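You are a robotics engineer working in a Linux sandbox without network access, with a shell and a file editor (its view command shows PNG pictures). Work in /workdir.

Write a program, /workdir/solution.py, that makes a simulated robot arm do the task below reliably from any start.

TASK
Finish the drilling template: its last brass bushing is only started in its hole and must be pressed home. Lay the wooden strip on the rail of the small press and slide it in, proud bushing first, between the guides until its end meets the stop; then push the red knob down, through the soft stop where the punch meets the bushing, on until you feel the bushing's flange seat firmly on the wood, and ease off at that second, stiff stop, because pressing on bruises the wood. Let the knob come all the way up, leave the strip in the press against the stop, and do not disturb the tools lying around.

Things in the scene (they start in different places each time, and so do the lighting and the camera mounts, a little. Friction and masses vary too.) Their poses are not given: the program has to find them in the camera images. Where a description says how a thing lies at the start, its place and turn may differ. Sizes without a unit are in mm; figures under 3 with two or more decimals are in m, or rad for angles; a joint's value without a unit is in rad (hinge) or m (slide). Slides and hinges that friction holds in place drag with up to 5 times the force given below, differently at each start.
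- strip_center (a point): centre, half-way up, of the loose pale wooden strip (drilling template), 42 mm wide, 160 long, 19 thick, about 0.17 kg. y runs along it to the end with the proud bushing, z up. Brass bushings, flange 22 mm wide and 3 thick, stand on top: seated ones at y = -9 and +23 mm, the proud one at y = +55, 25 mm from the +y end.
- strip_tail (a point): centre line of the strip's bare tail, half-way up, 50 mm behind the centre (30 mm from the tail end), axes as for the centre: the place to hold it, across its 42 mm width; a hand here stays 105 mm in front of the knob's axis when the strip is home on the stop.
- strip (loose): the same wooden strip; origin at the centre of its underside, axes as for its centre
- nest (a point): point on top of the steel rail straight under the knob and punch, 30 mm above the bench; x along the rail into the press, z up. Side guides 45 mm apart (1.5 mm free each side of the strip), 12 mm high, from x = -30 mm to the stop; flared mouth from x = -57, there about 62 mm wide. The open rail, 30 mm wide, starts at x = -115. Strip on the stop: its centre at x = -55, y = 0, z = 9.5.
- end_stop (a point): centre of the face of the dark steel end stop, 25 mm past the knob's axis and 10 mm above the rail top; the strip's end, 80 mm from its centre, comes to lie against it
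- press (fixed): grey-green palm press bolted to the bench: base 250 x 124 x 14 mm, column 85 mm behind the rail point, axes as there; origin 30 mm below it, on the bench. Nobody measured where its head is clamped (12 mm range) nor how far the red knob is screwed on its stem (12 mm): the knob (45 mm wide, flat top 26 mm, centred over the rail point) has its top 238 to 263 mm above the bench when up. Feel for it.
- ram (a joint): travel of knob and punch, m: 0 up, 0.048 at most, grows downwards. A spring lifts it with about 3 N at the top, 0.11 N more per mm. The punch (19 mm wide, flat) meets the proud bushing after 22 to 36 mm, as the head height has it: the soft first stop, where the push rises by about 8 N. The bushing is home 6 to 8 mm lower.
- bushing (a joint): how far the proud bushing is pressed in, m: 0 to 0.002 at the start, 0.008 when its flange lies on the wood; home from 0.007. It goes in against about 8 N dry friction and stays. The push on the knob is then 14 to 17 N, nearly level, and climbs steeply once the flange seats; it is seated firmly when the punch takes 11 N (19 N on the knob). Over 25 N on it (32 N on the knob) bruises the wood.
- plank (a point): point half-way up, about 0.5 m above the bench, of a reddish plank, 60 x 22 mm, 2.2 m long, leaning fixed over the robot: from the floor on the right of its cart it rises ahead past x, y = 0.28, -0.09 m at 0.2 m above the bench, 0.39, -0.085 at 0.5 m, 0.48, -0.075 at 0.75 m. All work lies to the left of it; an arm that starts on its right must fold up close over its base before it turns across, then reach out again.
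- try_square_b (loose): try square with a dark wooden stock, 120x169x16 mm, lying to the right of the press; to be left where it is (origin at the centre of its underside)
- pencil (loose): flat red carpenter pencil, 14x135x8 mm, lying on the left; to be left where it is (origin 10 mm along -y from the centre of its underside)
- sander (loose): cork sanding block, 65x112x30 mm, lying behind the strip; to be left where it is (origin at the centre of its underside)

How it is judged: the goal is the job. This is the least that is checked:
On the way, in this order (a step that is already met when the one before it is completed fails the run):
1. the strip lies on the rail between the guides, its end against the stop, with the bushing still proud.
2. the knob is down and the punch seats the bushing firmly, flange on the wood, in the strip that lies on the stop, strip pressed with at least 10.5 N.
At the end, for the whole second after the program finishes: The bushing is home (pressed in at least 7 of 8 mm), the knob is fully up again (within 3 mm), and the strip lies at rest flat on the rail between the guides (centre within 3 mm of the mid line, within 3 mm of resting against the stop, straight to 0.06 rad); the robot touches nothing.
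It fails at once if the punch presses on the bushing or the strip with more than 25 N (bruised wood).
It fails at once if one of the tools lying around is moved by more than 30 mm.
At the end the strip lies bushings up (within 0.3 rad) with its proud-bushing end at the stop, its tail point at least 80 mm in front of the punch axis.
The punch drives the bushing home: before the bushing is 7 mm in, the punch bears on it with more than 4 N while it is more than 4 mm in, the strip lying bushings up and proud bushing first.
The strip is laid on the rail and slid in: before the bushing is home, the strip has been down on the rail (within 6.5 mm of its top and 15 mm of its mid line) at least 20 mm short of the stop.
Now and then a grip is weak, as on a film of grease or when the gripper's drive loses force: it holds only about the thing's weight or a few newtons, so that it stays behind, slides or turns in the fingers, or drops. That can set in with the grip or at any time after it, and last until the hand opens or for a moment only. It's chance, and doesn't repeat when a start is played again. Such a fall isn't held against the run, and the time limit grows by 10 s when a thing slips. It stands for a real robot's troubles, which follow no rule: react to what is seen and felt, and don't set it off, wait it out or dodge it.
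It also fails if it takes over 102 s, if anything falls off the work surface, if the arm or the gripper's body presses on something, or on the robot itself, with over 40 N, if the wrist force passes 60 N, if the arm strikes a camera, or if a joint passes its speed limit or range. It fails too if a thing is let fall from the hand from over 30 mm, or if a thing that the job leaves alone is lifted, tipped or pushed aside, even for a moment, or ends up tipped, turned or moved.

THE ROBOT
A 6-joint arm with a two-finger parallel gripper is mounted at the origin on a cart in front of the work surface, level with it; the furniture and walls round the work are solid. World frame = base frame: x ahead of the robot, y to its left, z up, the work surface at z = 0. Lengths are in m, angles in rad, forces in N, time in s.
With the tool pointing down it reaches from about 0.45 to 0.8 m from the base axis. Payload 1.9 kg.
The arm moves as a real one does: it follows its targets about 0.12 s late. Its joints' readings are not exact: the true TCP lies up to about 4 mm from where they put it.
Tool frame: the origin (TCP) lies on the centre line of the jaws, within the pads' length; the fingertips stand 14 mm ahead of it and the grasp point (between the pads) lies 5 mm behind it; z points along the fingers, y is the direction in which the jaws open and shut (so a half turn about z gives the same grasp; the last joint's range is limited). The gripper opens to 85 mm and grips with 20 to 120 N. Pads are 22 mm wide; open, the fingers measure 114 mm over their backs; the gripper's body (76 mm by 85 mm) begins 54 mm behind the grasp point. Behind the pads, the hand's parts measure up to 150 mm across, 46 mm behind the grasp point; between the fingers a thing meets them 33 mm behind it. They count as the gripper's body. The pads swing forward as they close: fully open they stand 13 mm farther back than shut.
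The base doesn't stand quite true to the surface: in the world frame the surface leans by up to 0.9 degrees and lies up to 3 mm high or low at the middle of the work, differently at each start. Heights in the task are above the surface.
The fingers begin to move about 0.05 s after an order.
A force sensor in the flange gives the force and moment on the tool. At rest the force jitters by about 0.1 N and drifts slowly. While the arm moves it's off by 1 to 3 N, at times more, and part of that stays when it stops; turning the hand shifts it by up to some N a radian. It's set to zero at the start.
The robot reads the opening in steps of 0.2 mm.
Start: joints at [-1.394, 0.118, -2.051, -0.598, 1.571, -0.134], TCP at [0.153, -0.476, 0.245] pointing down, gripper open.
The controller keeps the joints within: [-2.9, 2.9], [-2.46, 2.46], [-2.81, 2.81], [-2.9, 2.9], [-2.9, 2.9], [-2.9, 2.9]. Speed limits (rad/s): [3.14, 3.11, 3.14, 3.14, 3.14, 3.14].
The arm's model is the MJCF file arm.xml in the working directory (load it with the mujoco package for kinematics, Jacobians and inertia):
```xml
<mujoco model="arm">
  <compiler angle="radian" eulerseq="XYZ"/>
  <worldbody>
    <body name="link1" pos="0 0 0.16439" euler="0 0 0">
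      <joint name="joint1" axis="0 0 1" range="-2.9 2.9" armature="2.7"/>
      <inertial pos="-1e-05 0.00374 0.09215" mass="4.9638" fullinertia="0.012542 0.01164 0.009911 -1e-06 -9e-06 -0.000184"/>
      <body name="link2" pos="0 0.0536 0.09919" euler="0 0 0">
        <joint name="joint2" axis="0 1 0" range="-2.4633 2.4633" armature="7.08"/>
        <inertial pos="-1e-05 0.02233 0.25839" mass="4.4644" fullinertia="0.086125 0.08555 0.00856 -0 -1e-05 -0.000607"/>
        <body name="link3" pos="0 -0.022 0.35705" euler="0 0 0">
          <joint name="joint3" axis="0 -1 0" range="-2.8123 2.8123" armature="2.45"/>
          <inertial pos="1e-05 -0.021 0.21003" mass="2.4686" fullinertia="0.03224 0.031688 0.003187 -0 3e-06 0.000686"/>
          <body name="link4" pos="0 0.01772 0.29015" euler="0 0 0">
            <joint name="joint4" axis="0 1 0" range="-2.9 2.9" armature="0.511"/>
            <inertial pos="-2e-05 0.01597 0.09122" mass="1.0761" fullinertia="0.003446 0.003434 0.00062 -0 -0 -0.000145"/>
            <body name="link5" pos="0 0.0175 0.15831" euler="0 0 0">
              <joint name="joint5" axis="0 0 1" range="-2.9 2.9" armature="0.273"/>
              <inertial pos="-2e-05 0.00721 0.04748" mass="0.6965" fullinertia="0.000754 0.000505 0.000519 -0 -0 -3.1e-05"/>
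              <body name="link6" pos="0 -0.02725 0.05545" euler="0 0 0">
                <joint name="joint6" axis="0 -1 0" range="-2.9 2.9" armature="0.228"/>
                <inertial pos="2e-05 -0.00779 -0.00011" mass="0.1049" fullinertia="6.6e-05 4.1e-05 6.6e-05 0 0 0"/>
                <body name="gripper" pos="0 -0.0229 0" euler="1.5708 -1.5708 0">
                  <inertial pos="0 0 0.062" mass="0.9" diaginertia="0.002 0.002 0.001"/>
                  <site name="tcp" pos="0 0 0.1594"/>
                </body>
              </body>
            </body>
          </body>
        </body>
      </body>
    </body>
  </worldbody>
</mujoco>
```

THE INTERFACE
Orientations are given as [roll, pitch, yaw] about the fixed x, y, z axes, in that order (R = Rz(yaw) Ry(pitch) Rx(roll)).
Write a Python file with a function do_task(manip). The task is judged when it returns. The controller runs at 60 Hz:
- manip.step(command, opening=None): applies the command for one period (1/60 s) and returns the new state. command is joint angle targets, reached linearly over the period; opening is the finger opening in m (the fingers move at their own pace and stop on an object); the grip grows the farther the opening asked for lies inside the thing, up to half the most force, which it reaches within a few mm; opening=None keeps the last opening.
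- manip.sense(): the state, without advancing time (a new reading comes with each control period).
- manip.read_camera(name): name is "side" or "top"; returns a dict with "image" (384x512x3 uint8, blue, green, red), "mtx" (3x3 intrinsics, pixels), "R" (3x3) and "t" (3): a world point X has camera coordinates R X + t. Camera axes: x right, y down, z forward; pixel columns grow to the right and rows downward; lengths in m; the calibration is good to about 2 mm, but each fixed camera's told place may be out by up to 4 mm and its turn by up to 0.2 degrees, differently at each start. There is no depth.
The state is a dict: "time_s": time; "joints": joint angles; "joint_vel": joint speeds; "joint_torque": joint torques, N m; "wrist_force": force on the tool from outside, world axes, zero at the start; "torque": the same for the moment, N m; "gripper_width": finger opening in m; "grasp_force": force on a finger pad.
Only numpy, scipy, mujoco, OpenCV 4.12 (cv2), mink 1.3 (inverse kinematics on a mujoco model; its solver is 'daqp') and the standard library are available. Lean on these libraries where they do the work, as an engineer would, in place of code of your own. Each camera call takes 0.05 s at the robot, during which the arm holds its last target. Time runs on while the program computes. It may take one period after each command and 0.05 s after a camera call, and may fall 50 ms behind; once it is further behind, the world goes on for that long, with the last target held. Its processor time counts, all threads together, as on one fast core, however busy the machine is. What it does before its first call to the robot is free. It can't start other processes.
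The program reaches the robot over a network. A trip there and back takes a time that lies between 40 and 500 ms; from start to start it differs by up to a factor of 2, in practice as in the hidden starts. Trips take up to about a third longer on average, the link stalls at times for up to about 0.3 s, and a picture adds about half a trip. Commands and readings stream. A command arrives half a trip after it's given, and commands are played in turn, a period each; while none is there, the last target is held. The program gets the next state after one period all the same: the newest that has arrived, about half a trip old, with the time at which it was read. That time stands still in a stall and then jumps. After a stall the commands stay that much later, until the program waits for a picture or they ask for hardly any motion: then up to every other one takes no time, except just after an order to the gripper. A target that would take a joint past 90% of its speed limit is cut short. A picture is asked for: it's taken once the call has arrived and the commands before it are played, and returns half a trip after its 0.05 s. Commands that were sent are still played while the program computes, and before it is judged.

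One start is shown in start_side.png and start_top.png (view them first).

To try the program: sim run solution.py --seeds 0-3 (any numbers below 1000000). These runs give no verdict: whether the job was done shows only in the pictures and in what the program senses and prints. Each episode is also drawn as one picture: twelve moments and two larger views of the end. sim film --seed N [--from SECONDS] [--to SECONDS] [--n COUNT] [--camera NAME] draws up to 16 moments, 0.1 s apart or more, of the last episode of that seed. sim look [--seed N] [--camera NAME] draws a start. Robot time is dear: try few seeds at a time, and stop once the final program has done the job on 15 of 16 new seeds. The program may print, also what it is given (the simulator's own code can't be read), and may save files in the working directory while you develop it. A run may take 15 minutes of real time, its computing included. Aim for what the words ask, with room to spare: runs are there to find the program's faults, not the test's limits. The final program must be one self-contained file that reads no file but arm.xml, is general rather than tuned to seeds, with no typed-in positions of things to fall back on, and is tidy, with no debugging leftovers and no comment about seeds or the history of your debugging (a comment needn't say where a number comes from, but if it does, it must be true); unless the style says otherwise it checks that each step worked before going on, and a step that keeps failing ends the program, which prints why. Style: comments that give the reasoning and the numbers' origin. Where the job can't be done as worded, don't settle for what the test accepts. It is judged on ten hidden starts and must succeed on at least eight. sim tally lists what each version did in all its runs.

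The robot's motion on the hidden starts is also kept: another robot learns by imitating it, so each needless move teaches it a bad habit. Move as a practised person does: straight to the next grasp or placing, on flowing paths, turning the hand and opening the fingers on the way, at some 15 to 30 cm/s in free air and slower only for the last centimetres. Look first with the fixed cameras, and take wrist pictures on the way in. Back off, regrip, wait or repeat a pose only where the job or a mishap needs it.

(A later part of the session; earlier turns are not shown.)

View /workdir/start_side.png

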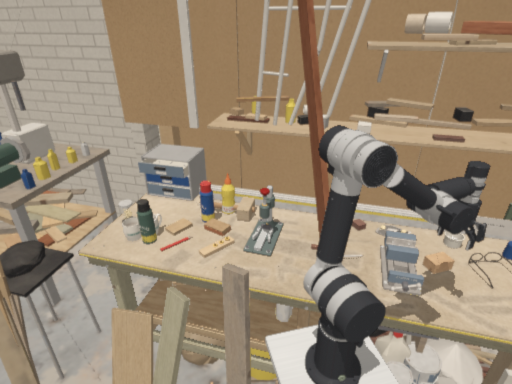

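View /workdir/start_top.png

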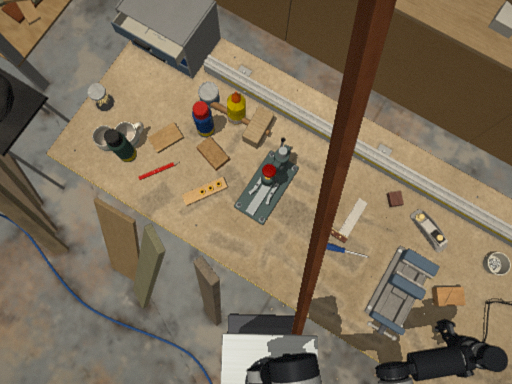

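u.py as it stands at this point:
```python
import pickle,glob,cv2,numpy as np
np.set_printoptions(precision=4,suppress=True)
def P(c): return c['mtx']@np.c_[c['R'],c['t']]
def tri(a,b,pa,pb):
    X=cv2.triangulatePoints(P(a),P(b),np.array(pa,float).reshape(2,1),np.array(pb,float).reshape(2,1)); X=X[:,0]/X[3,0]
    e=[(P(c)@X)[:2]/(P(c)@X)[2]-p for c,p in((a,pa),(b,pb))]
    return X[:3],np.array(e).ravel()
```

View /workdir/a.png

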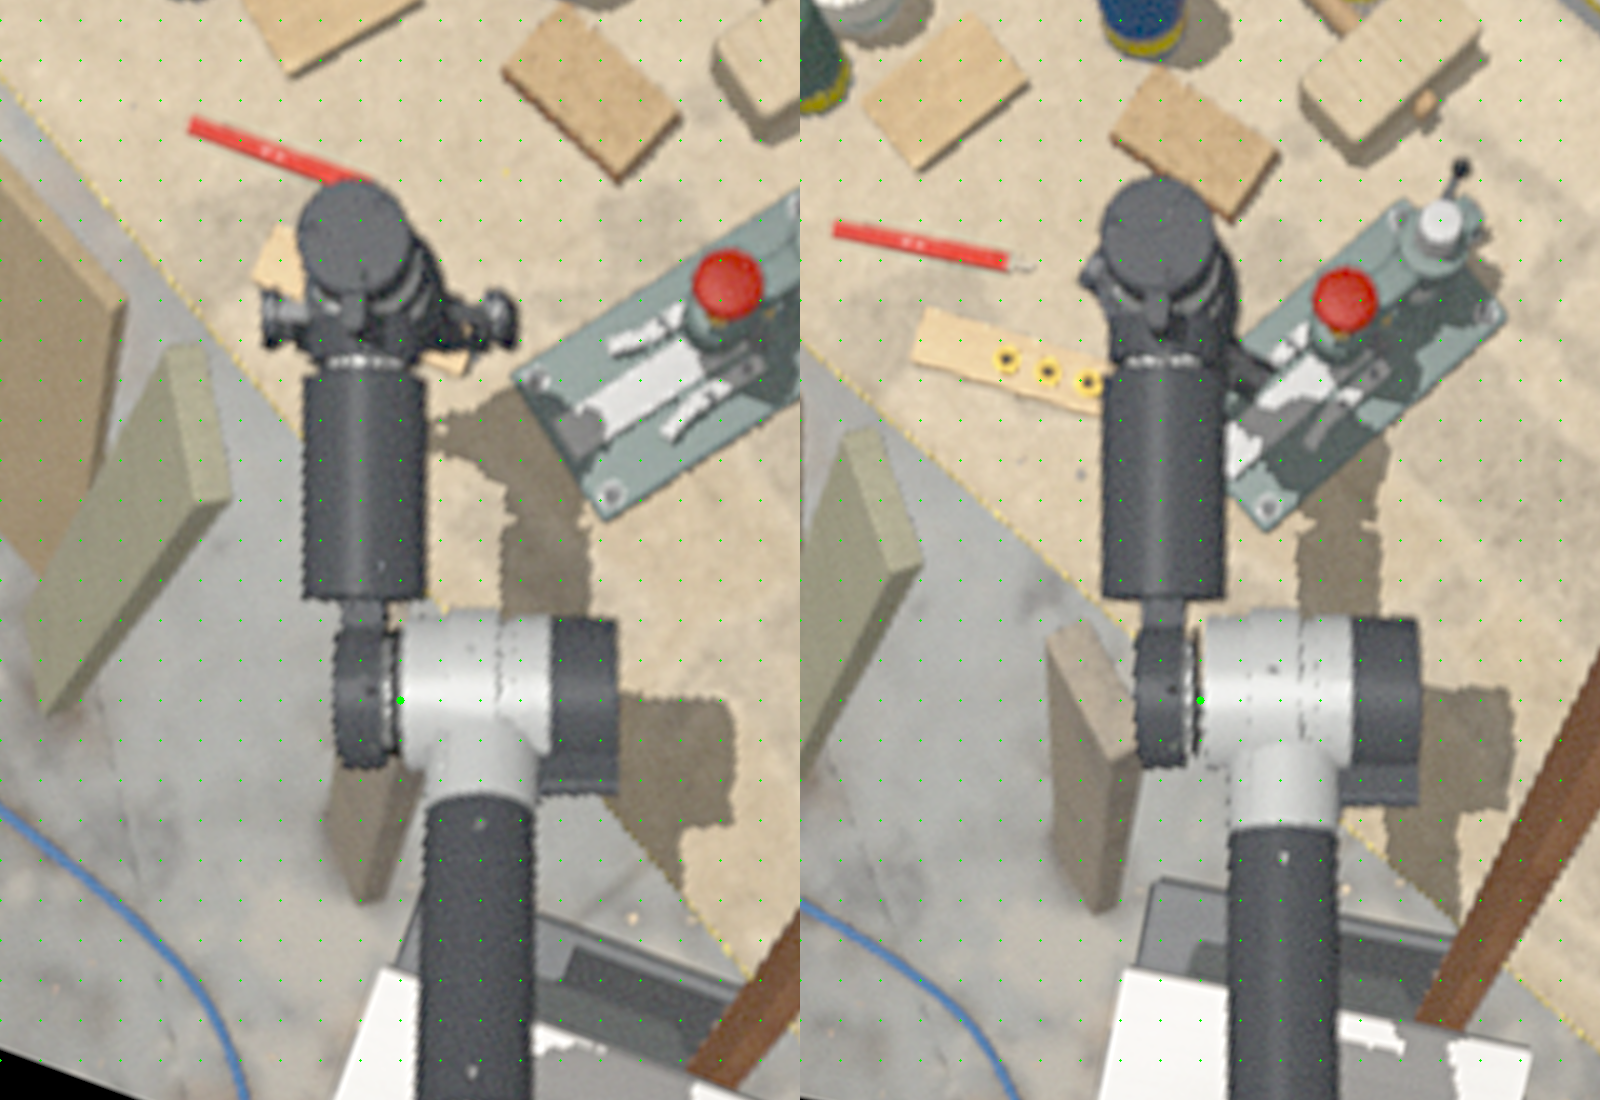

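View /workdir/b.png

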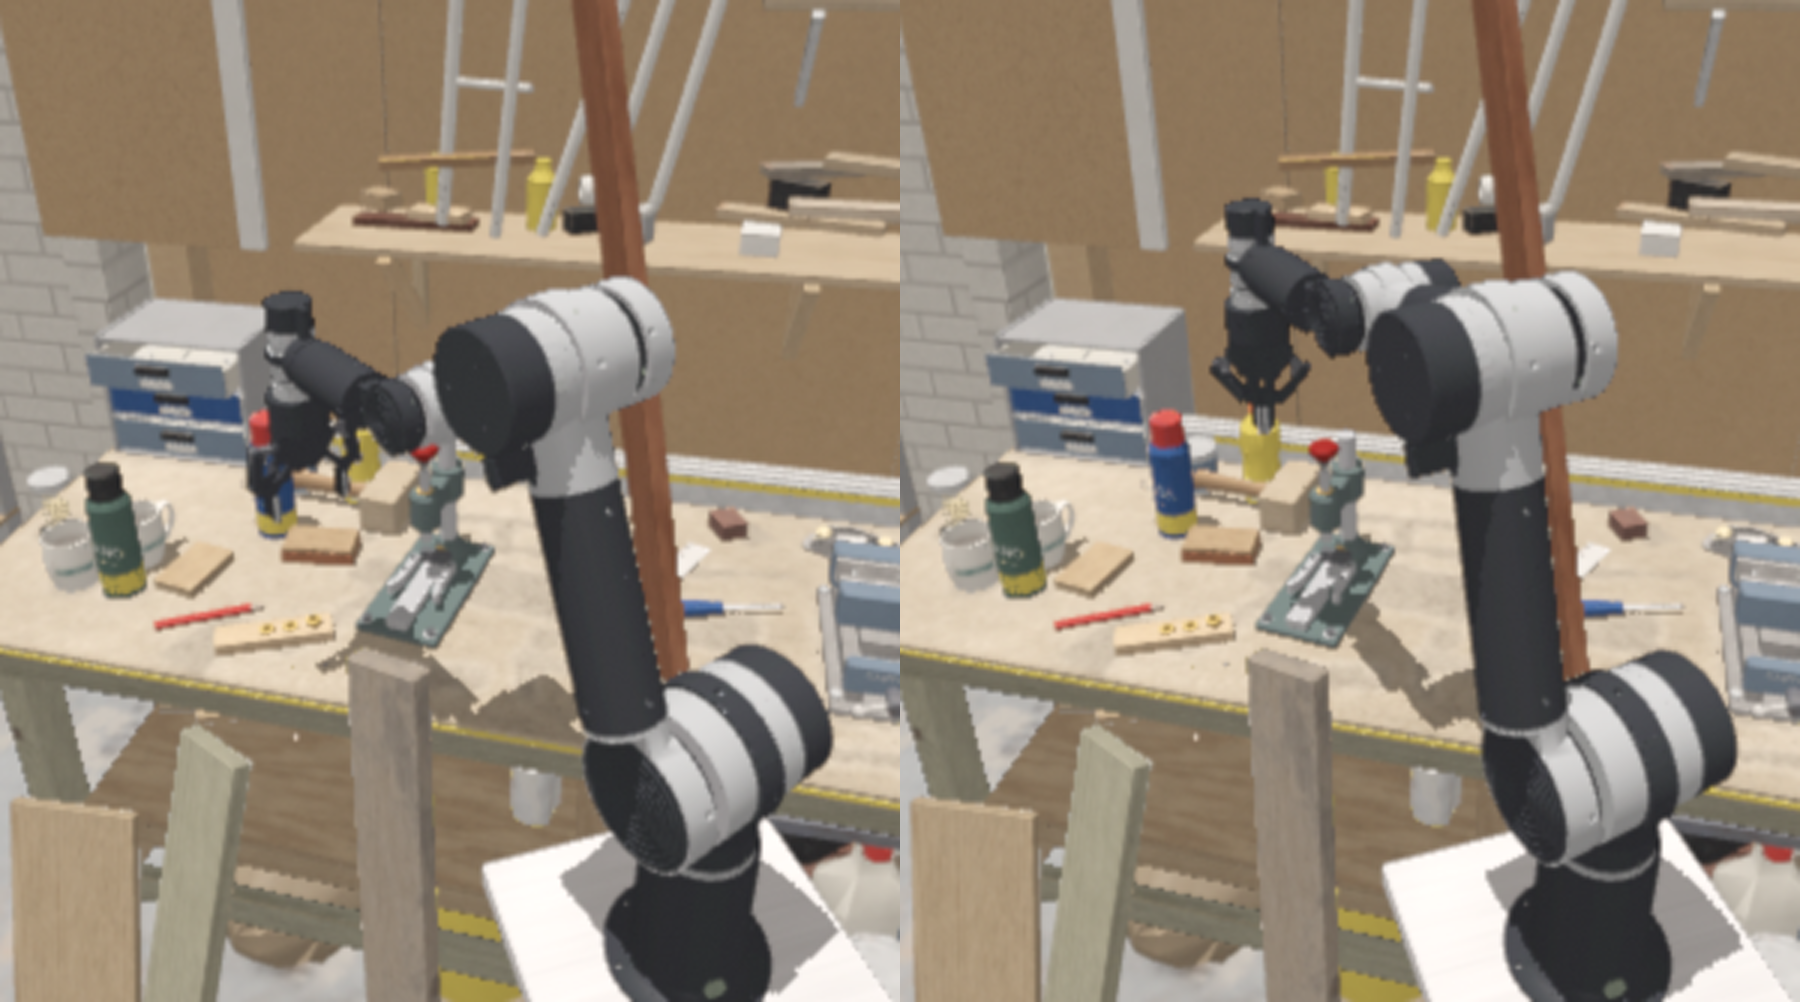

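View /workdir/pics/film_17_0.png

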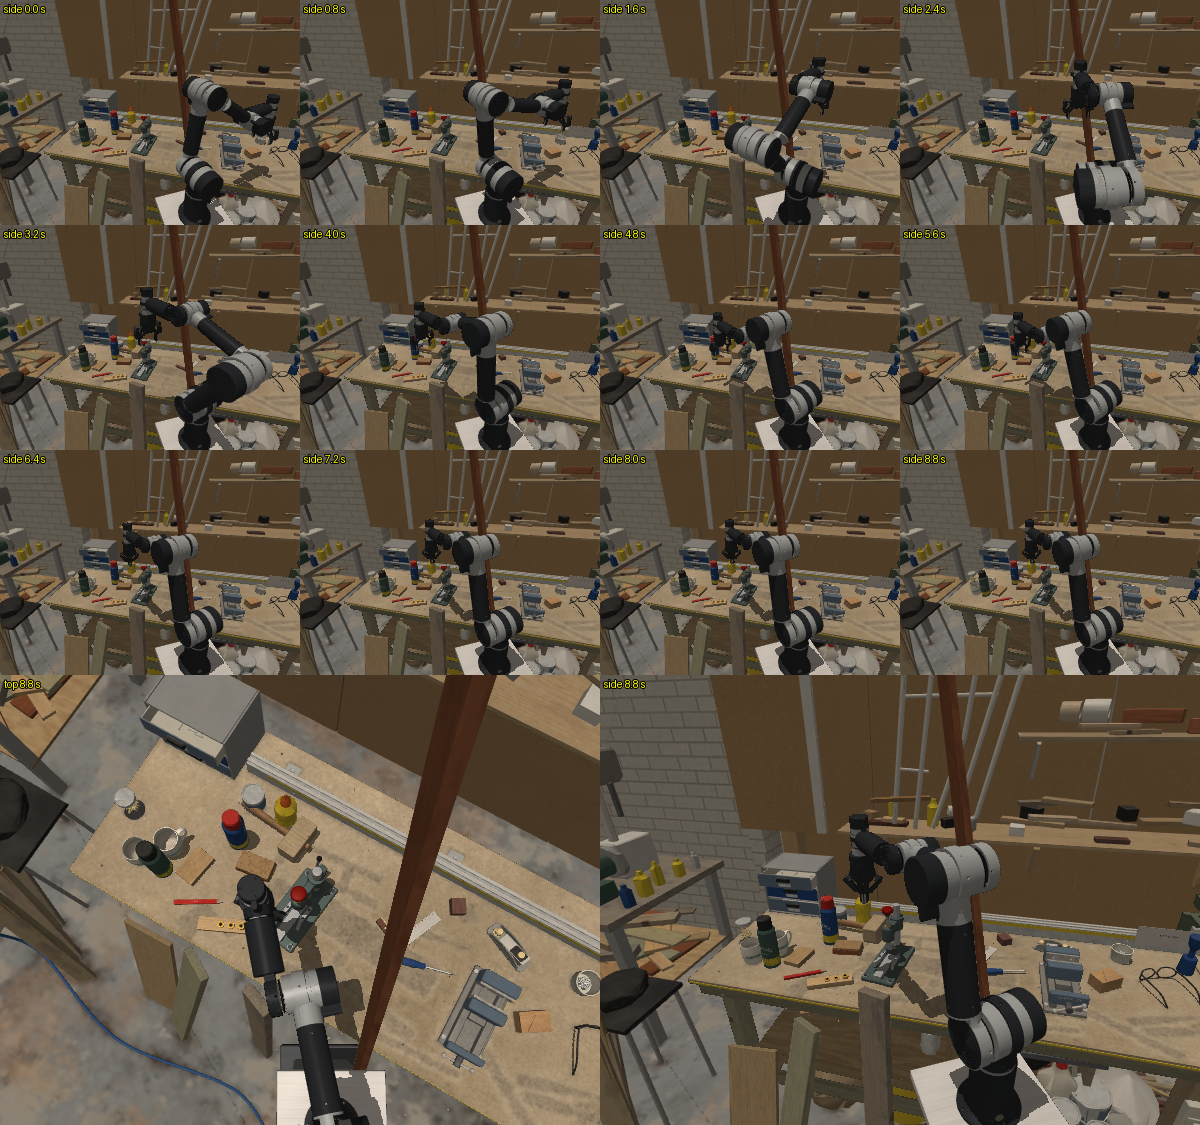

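```bash
cd /workdir; cat > plank2.py <<'E'
from u import *
ax=np.array([.364,.028,1]);ax/=np.linalg.norm(ax);o=np.array([.39,-.086,.5])
rows=[]
for n in('top','side'):
  ims=[]
  for f in sorted(glob.glob('data/c*.pkl'))[:8]:
    c=pickle.load(open(f,'rb'))[n][0];C=-c['R'].T@c['t'];w=np.cross(ax,o-C);w/=np.linalg.norm(w)
    if w[1]>0:w=-w
    M=np.zeros((4,3));M[:3,0]=w*.0005;M[:3,1]=-ax*.002;M[:3,2]=o-w*.06+ax*.6;M[3,2]=1
    im=cv2.warpPerspective(c['image'],P(c)@M,(240,550),flags=cv2.INTER_CUBIC|cv2.WARP_INVERSE_MAP);im=(255*(im/255.)**.6).astype(np.uint8)
    im[::10,::20]=(0,255,0);im[::3,120]=(255,255,0);ims.append(im);print(n,w)
  rows.append(np.hstack(ims))
cv2.imwrite('a.png',np.vstack(rows))
E
python3 plank2.py
```

View /workdir/a.png

```text
top [-0.2903 -0.9477  0.1322]
top [-0.2351 -0.9654  0.1126]
top [-0.2529 -0.9602  0.1189]
top [-0.3101 -0.9405  0.1392]
top [-0.2361 -0.9651  0.113 ]
top [-0.3103 -0.9404  0.1393]
top [-0.2415 -0.9636  0.1149]
top [-0.2746 -0.9532  0.1266]
side [-0.369  -0.9155  0.16  ]
side [-0.371  -0.9146  0.1606]
side [-0.3657 -0.9171  0.1588]
side [-0.383  -0.9089  0.1649]
side [-0.3705 -0.9149  0.1605]
side [-0.3815 -0.9096  0.1643]
side [-0.3675 -0.9162  0.1594]
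side [-0.353  -0.9228  0.1543]
```

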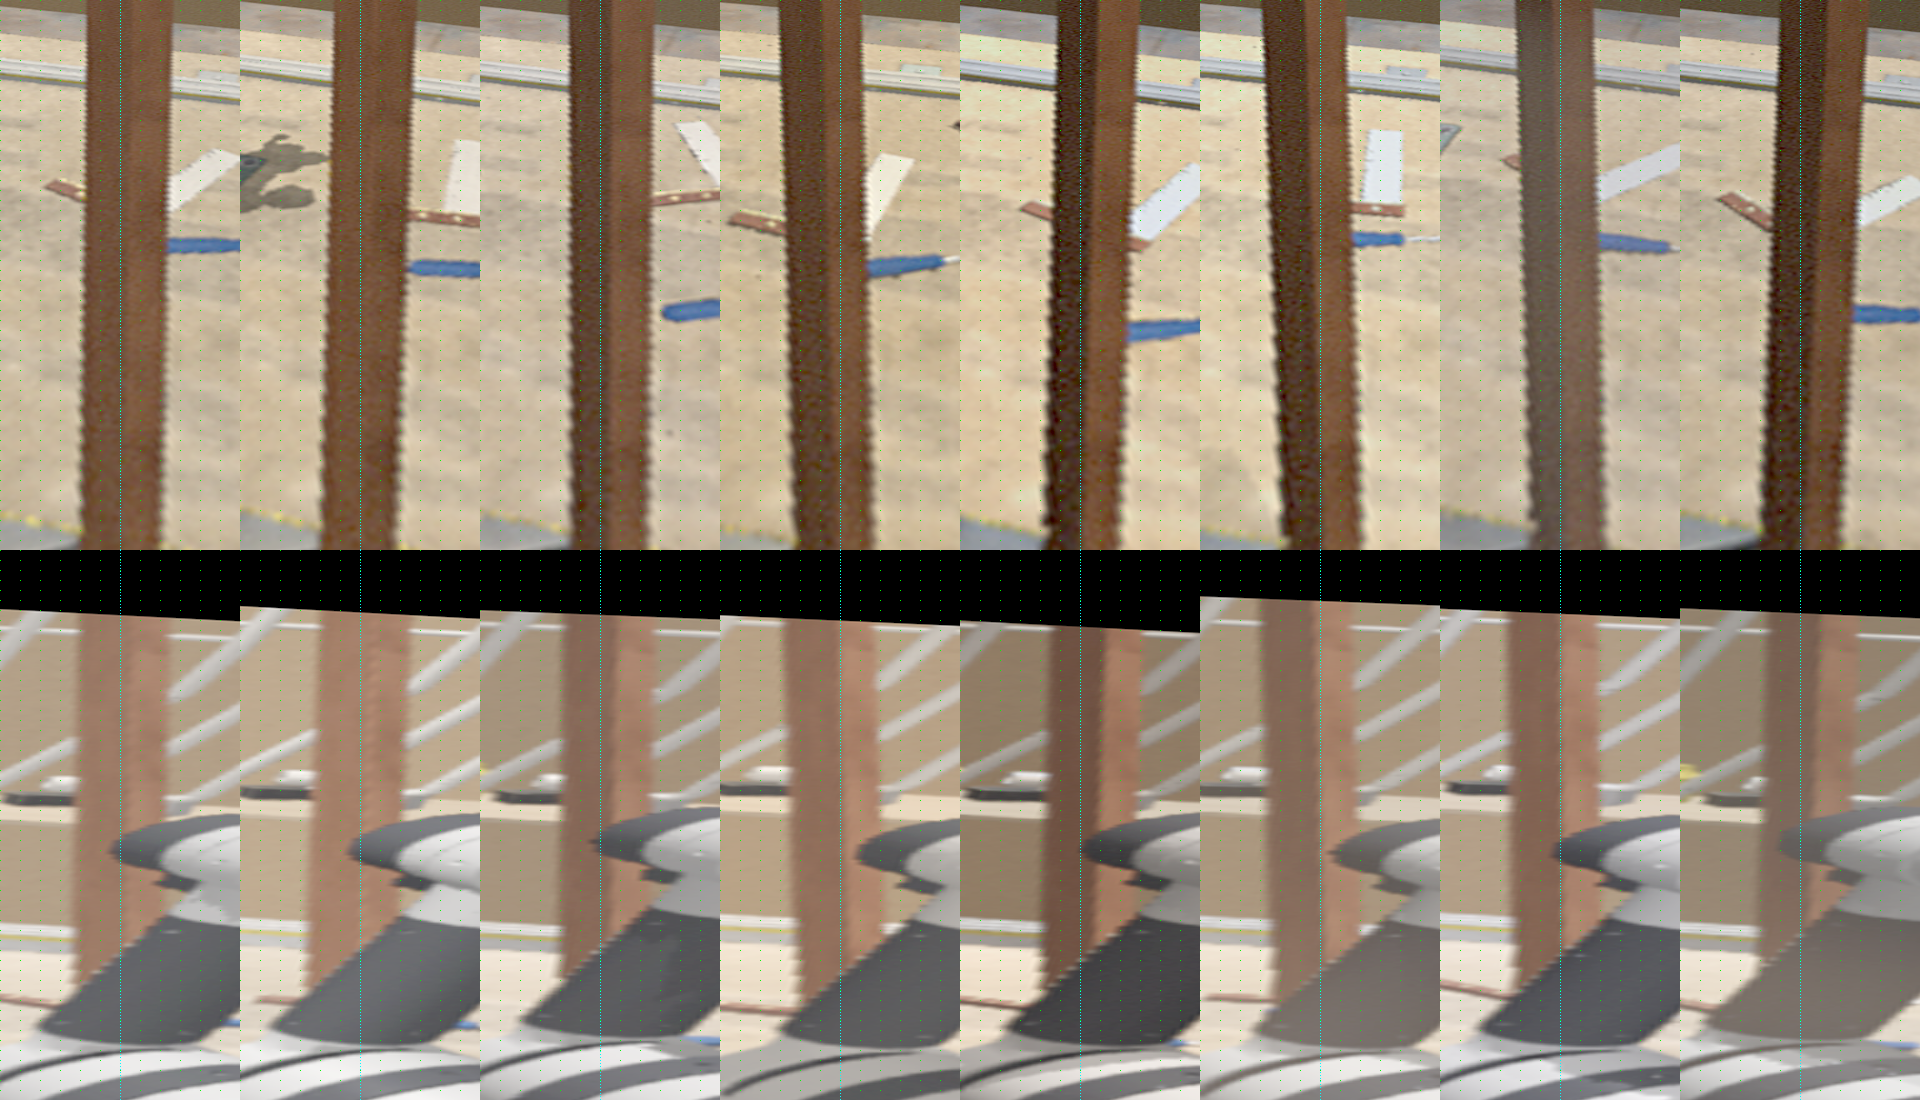

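```bash
cd /workdir; cat > vis.py <<'E'
import itertools

import cv2
import numpy as np
from scipy.ndimage import map_coordinates, maximum_filter
from scipy.optimize import least_squares, linprog

# Sizes from the task description, in m.
STRIP_W, STRIP_T = 0.042, 0.019
TAIL_TO_NOSE = 0.130                         # from the tail point, where the hand holds it
HOLES = np.array([0.041, 0.073, 0.105])      # bushings, ahead of the tail point
HOLE_Z = np.array([0.022, 0.022, 0.029])     # their flanges' tops, above the strip's underside
BASE_L, BASE_W, BASE_Z = 0.125, 0.062, 0.014  # press base: half sizes and height
RAIL_X, RAIL_W, RAIL_Z = -0.115, 0.015, 0.030  # rail: start, half width, top
GUIDE_Z, STOP_X = 0.042, 0.025
KNOB_Z = 0.243                               # middle of the knob, mid-range of its settings
PLANK_LINE = np.array([[0.28, -0.09, 0.2], [0.39, -0.085, 0.5], [0.48, -0.075, 0.75]])


class Failure(Exception):
    """The job cannot go on; the message says why."""


def heading(yaw):
    """Level unit vectors along a heading and to its left."""
    c, s = np.cos(yaw), np.sin(yaw)
    return np.array([c, s, 0.0]), np.array([-s, c, 0.0])


def to_world(frame, points):
    """Points given in a level frame (x, y, yaw), in world coordinates."""
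    along, left = heading(frame[2])
    return np.asarray(points) @ np.array([along, left, [0, 0, 1]]) + [frame[0], frame[1], 0]


def to_frame(frame, points):
    along, left = heading(frame[2])
    return (np.asarray(points) - [frame[0], frame[1], 0]) @ np.array([along, left, [0, 0, 1]]).T


class View:
    """One calibrated picture."""

    def __init__(self, shot, shift=(0.0, 0.0, 0.0)):
        self.image = shot["image"].astype(np.float32)
        self.centre = -shot["R"].T @ shot["t"] + shift
        self.matrix = shot["mtx"] @ np.c_[shot["R"], -shot["R"] @ self.centre]

    def project(self, points):
        p = np.asarray(points) @ self.matrix[:, :3].T + self.matrix[:, 3]
        return p[..., :2] / p[..., 2:]

    def at_height(self, pixel, z):
        ray = np.linalg.solve(self.matrix[:, :3], [pixel[0], pixel[1], 1.0])
        return self.centre + ray * (z - self.centre[2]) / ray[2]

    def sample(self, channel, points):
        p = self.project(points)
        return map_coordinates(channel, [p[..., 1], p[..., 0]], order=1, mode="nearest")

    def colours(self, points):
        return np.stack([self.sample(self.image[..., k], points) for k in range(3)], axis=-1)

    def red_blobs(self):
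        """Pixel centres of compact red patches."""
        _, green, red = cv2.split(self.image)
        mask = ((red > 1.75 * green) & (red - green > 45)).astype(np.uint8)
        _, _, stats, centres = cv2.connectedComponentsWithStats(mask)
        return [c for c, (_, _, w, h, area) in zip(centres[1:], stats[1:])
                if 25 < area < 400 and area > 0.55 * w * h and max(w, h) < 2 * min(w, h)]


def edge_points(view, channel, points, outward, reach):
    """Move each point along `outward` to the steepest rise of `channel`, to a fraction of a pixel."""
    steps = np.arange(-reach, reach + 1e-6, 0.0005)
    profile = view.sample(channel, points[:, None] + steps[:, None] * outward[:, None])
    rise = np.clip(profile[:, 8:] - profile[:, :-8], 0, None)
    steps = steps[4:-4]
    weight = np.clip(rise - 0.5 * rise.max(axis=1, keepdims=True), 0, None) + 1e-9
    weight *= np.abs(steps - steps[rise.argmax(axis=1), None]) < 0.005
    return points + (weight @ steps / weight.sum(axis=1))[:, None] * outward


def find_press(top):
    """The rail point and the rail's heading (x, y, yaw), and the knob's pixel."""
    blue, green, red = cv2.split(top.image)
    warmth = red - green                       # high on the bench, below zero on the grey-green base
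    greenish = ((green > 1.03 * red) & (green > 0.93 * blue)).astype(np.float32)
    rim = np.array([(x, y, BASE_Z) for x in np.linspace(-0.095, 0.095, 12) for y in (-0.052, 0.052)])
    beside = rim * [1, 1.45, 0]
    rail = np.array([(x, 0, RAIL_Z) for x in np.linspace(-0.105, -0.06, 6)])
    best = (0.0, None, None)
    for pixel in top.red_blobs():
        x, y, _ = top.at_height(pixel, KNOB_Z)
        # The press opens towards the robot, or the strip could not be slid in.
        for yaw in np.arctan2(y, x) + np.arange(-1.5, 1.5, 0.04):
            frame = (x, y, yaw)
            score = (top.sample(greenish, to_world(frame, rim)).mean()
                     - top.sample(greenish, to_world(frame, beside)).mean()
                     + top.sample(green, to_world(frame, rail)).mean() / 1000)
            if score > best[0]:
                best = (score, np.array(frame), pixel)
    score, frame, pixel = best
    if score < 0.6:
        raise Failure("no red knob over a grey-green base in the top picture")

    # Refine on the base's outline and the bright rail. The head hides the base's far end.
    edges = [(x, s * BASE_W, 0, s, 0) for x in np.linspace(-0.115, 0.09, 40) for s in (-1, 1)]
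    edges += [(-BASE_L, y, -1, 0, 0) for y in np.linspace(-0.052, 0.052, 25)]
    edges += [(x, s * RAIL_W, 0, s, 1) for x in np.linspace(-0.11, -0.055, 20) for s in (-1, 1)]
    edges += [(RAIL_X, y, -1, 0, 1) for y in np.linspace(-0.01, 0.01, 6)]
    edges = np.array(edges)
    on_rail = edges[:, 4] > 0
    normal = np.c_[edges[:, 2:4], np.zeros(len(edges))]
    for reach in (0.014, 0.008, 0.007):
        model = np.c_[edges[:, :2], np.where(on_rail, RAIL_Z, BASE_Z)]
        # Where the camera sees a side wall of the base, the outline is that wall's foot.
        facing = np.sum((to_frame(frame, top.centre) - model) * normal, axis=1) > 0
        model[facing & ~on_rail, 2] = 0.0
        points, outward = to_world(frame, model), to_world((0, 0, frame[2]), normal)
        seen = np.where(on_rail[:, None], edge_points(top, -green, points, outward, reach),
                        edge_points(top, warmth, points, outward, reach))
        fit = least_squares(lambda f: np.sum((to_frame(f, seen) - model) * normal, axis=1),
                            frame, loss="cauchy", f_scale=0.001)
        frame = fit.x
    if np.median(np.abs(fit.fun)) > 0.0015:
        raise Failure("the press's outline does not fit the top picture")
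    return frame, pixel, fit.fun


def find_holes(top, centre, radius):
    """Pixels of the bushings' bores, dark dots in a brass ring, within `radius` of `centre`."""
    cell = 0.0015
    size = int(2 * radius / cell)
    plane = np.array([[cell, 0, centre[0] - radius], [0, cell, centre[1] - radius],
                      [0, 0, centre[2]], [0, 0, 1]])
    to_image = top.matrix @ plane
    flat = cv2.warpPerspective(top.image, to_image, (size, size), flags=cv2.INTER_CUBIC | cv2.WARP_INVERSE_MAP)
    blue, green, red = cv2.split(flat)
    light = red + green
    r = np.hypot(*np.mgrid[-8:9, -8:9]) * cell
    ring = np.exp(-0.5 * ((r - 0.0085) / 0.0015) ** 2).astype(np.float32)
    ring /= ring.sum()
    around = cv2.filter2D(light, -1, ring) + 20
    darkness = 1 - cv2.GaussianBlur(light, None, 1.5) / around
    brass = 1 - 2 * cv2.filter2D(blue, -1, ring) / around
    holes = []
    for row, col in np.argwhere((darkness == maximum_filter(darkness, 9)) & (darkness > 0.3) & (brass > 0.35)):
        if min(row, col) < 4 or max(row, col) >= size - 4:
            continue
        weight = np.clip(darkness[row - 4:row + 5, col - 4:col + 5] - 0.4 * darkness[row, col], 0, None)
        d_row, d_col = (np.mgrid[-4:5, -4:5] * weight).sum(axis=(1, 2)) / weight.sum()
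        p = to_image @ [col + d_col, row + d_row, 1]
        holes.append(p[:2] / p[2])
        DBG.append((darkness[row,col],brass[row,col]))
    return holes
DBG=[]

def tail_evidence(top, frame):
    """How much the picture looks like bare strip round the tail point of `frame`."""
    xs = np.linspace(-0.024, 0.008, 9)

    def band(y):
        return top.colours(to_world(frame, [(x, y, STRIP_T) for x in xs]))

    wood = np.median(top.colours(to_world(frame, [(x, y, STRIP_T) for x in (0.022, 0.057, 0.089, 0.123)
                                                  for y in (-0.014, 0.014)])), axis=0)
    inside = np.linalg.norm(band(0.0) - wood, axis=1).mean()
    outside = [np.linalg.norm(band(s * 0.026) - band(s * 0.015), axis=1).mean() for s in (-1, 1)]
    return min(outside) - inside


def find_strip(top, press):
    """The strip's tail point and heading (x, y, yaw), from its row of three bushings."""
    holes = find_holes(top, (press[0], press[1], HOLE_Z[0]), 0.45)
    spots = [top.at_height(h, HOLE_Z[0]) for h in holes]
    found = []
    for i, k in itertools.permutations(range(len(holes)), 2):
        if abs(np.linalg.norm(spots[k] - spots[i]) - 0.064) > 0.007:
            continue
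        for j, spot in enumerate(spots):
            if np.linalg.norm(spot - (spots[i] + spots[k]) / 2) < 0.004:
                row = np.array([top.at_height(holes[n], z) for n, z in zip((i, j, k), HOLE_Z)])
                yaw = np.arctan2(*(row[2] - row[0])[1::-1])
                frame = np.r_[(row.mean(axis=0) - HOLES[1] * heading(yaw)[0])[:2], yaw]
                found.append((tail_evidence(top, frame), frame))
    return sorted(found, key=lambda f: -f[0])
E
cat > tv.py <<'E'
from vis import *
import vis,pickle,glob,time
np.set_printoptions(precision=4,suppress=True)
out=[]
for f in sorted(glob.glob('data/c*.pkl')):
    d=pickle.load(open(f,'rb'));top=View(d['top'][0]);t=time.process_time()
    fr,px,res=find_press(top);t1=time.process_time();vis.DBG.clear()
    s=find_strip(top,fr);t2=time.process_time()
    print(f[5:],fr,'knob',to_frame(fr,top.at_height(px,KNOB_Z))[:2]*1e3,'res',np.round([np.median(res[a])*1e3 for a in(slice(0,80,2),slice(1,80,2),slice(80,105),slice(105,145,2),slice(106,145,2),slice(145,None))],1),'%.2f %.2f'%(t1-t,t2-t1))
    print('     ',[(round(a),b) for a,b in s],len(vis.DBG),np.round(np.sort(np.array(vis.DBG)[:,0])[::-1][:8],2))
    M=np.array([[0,-.001,.8],[-.001,0,.45],[0,0,.019],[0,0,1]]);H=top.matrix@M
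    im=cv2.warpPerspective(d['top'][0]['image'],H,(500,400),flags=cv2.INTER_CUBIC|cv2.WARP_INVERSE_MAP)
    def poly(F,pts):
        p=np.c_[top.project(to_world(F,pts)),np.ones(len(pts))]@np.linalg.inv(H).T
        cv2.polylines(im,[np.round(p[:,:2]/p[:,2:]*16).astype(np.int32)],True,(255,0,0),1,cv2.LINE_AA,4)
    poly(fr,[(-.125,-.062,.014),(-.125,.062,.014),(.125,.062,.014),(.125,-.062,.014)]);poly(fr,[(-.115,-.015,.03),(-.115,.015,.03),(0,.015,.03),(0,-.015,.03)])
    poly(fr,[(-.057,.031,.042),(-.03,.0225,.042),(.025,.0225,.042),(.025,-.0225,.042),(-.03,-.0225,.042),(-.057,-.031,.042)])
    poly(s[0][1],[(-.03,-.021,.019),(-.03,.021,.019),(.13,.021,.019),(.13,-.021,.019)]);out.append(im)
cv2.imwrite('a.png',np.vstack([np.hstack(out[i:i+4]) for i in range(0,16,4)]))
E
python3 tv.py; python3 -c "
import mujoco,numpy as np
m=mujoco.MjModel.from_xml_path('/workdir/arm.xml');D=mujoco.MjData(m);D.qpos[:]=[-1.394, 0.118, -2.051, -0.598, 1.571, -0.134];mujoco.mj_kinematics(m,D);print(D.site_xmat.reshape(3,3),mujoco.__version__)"
```

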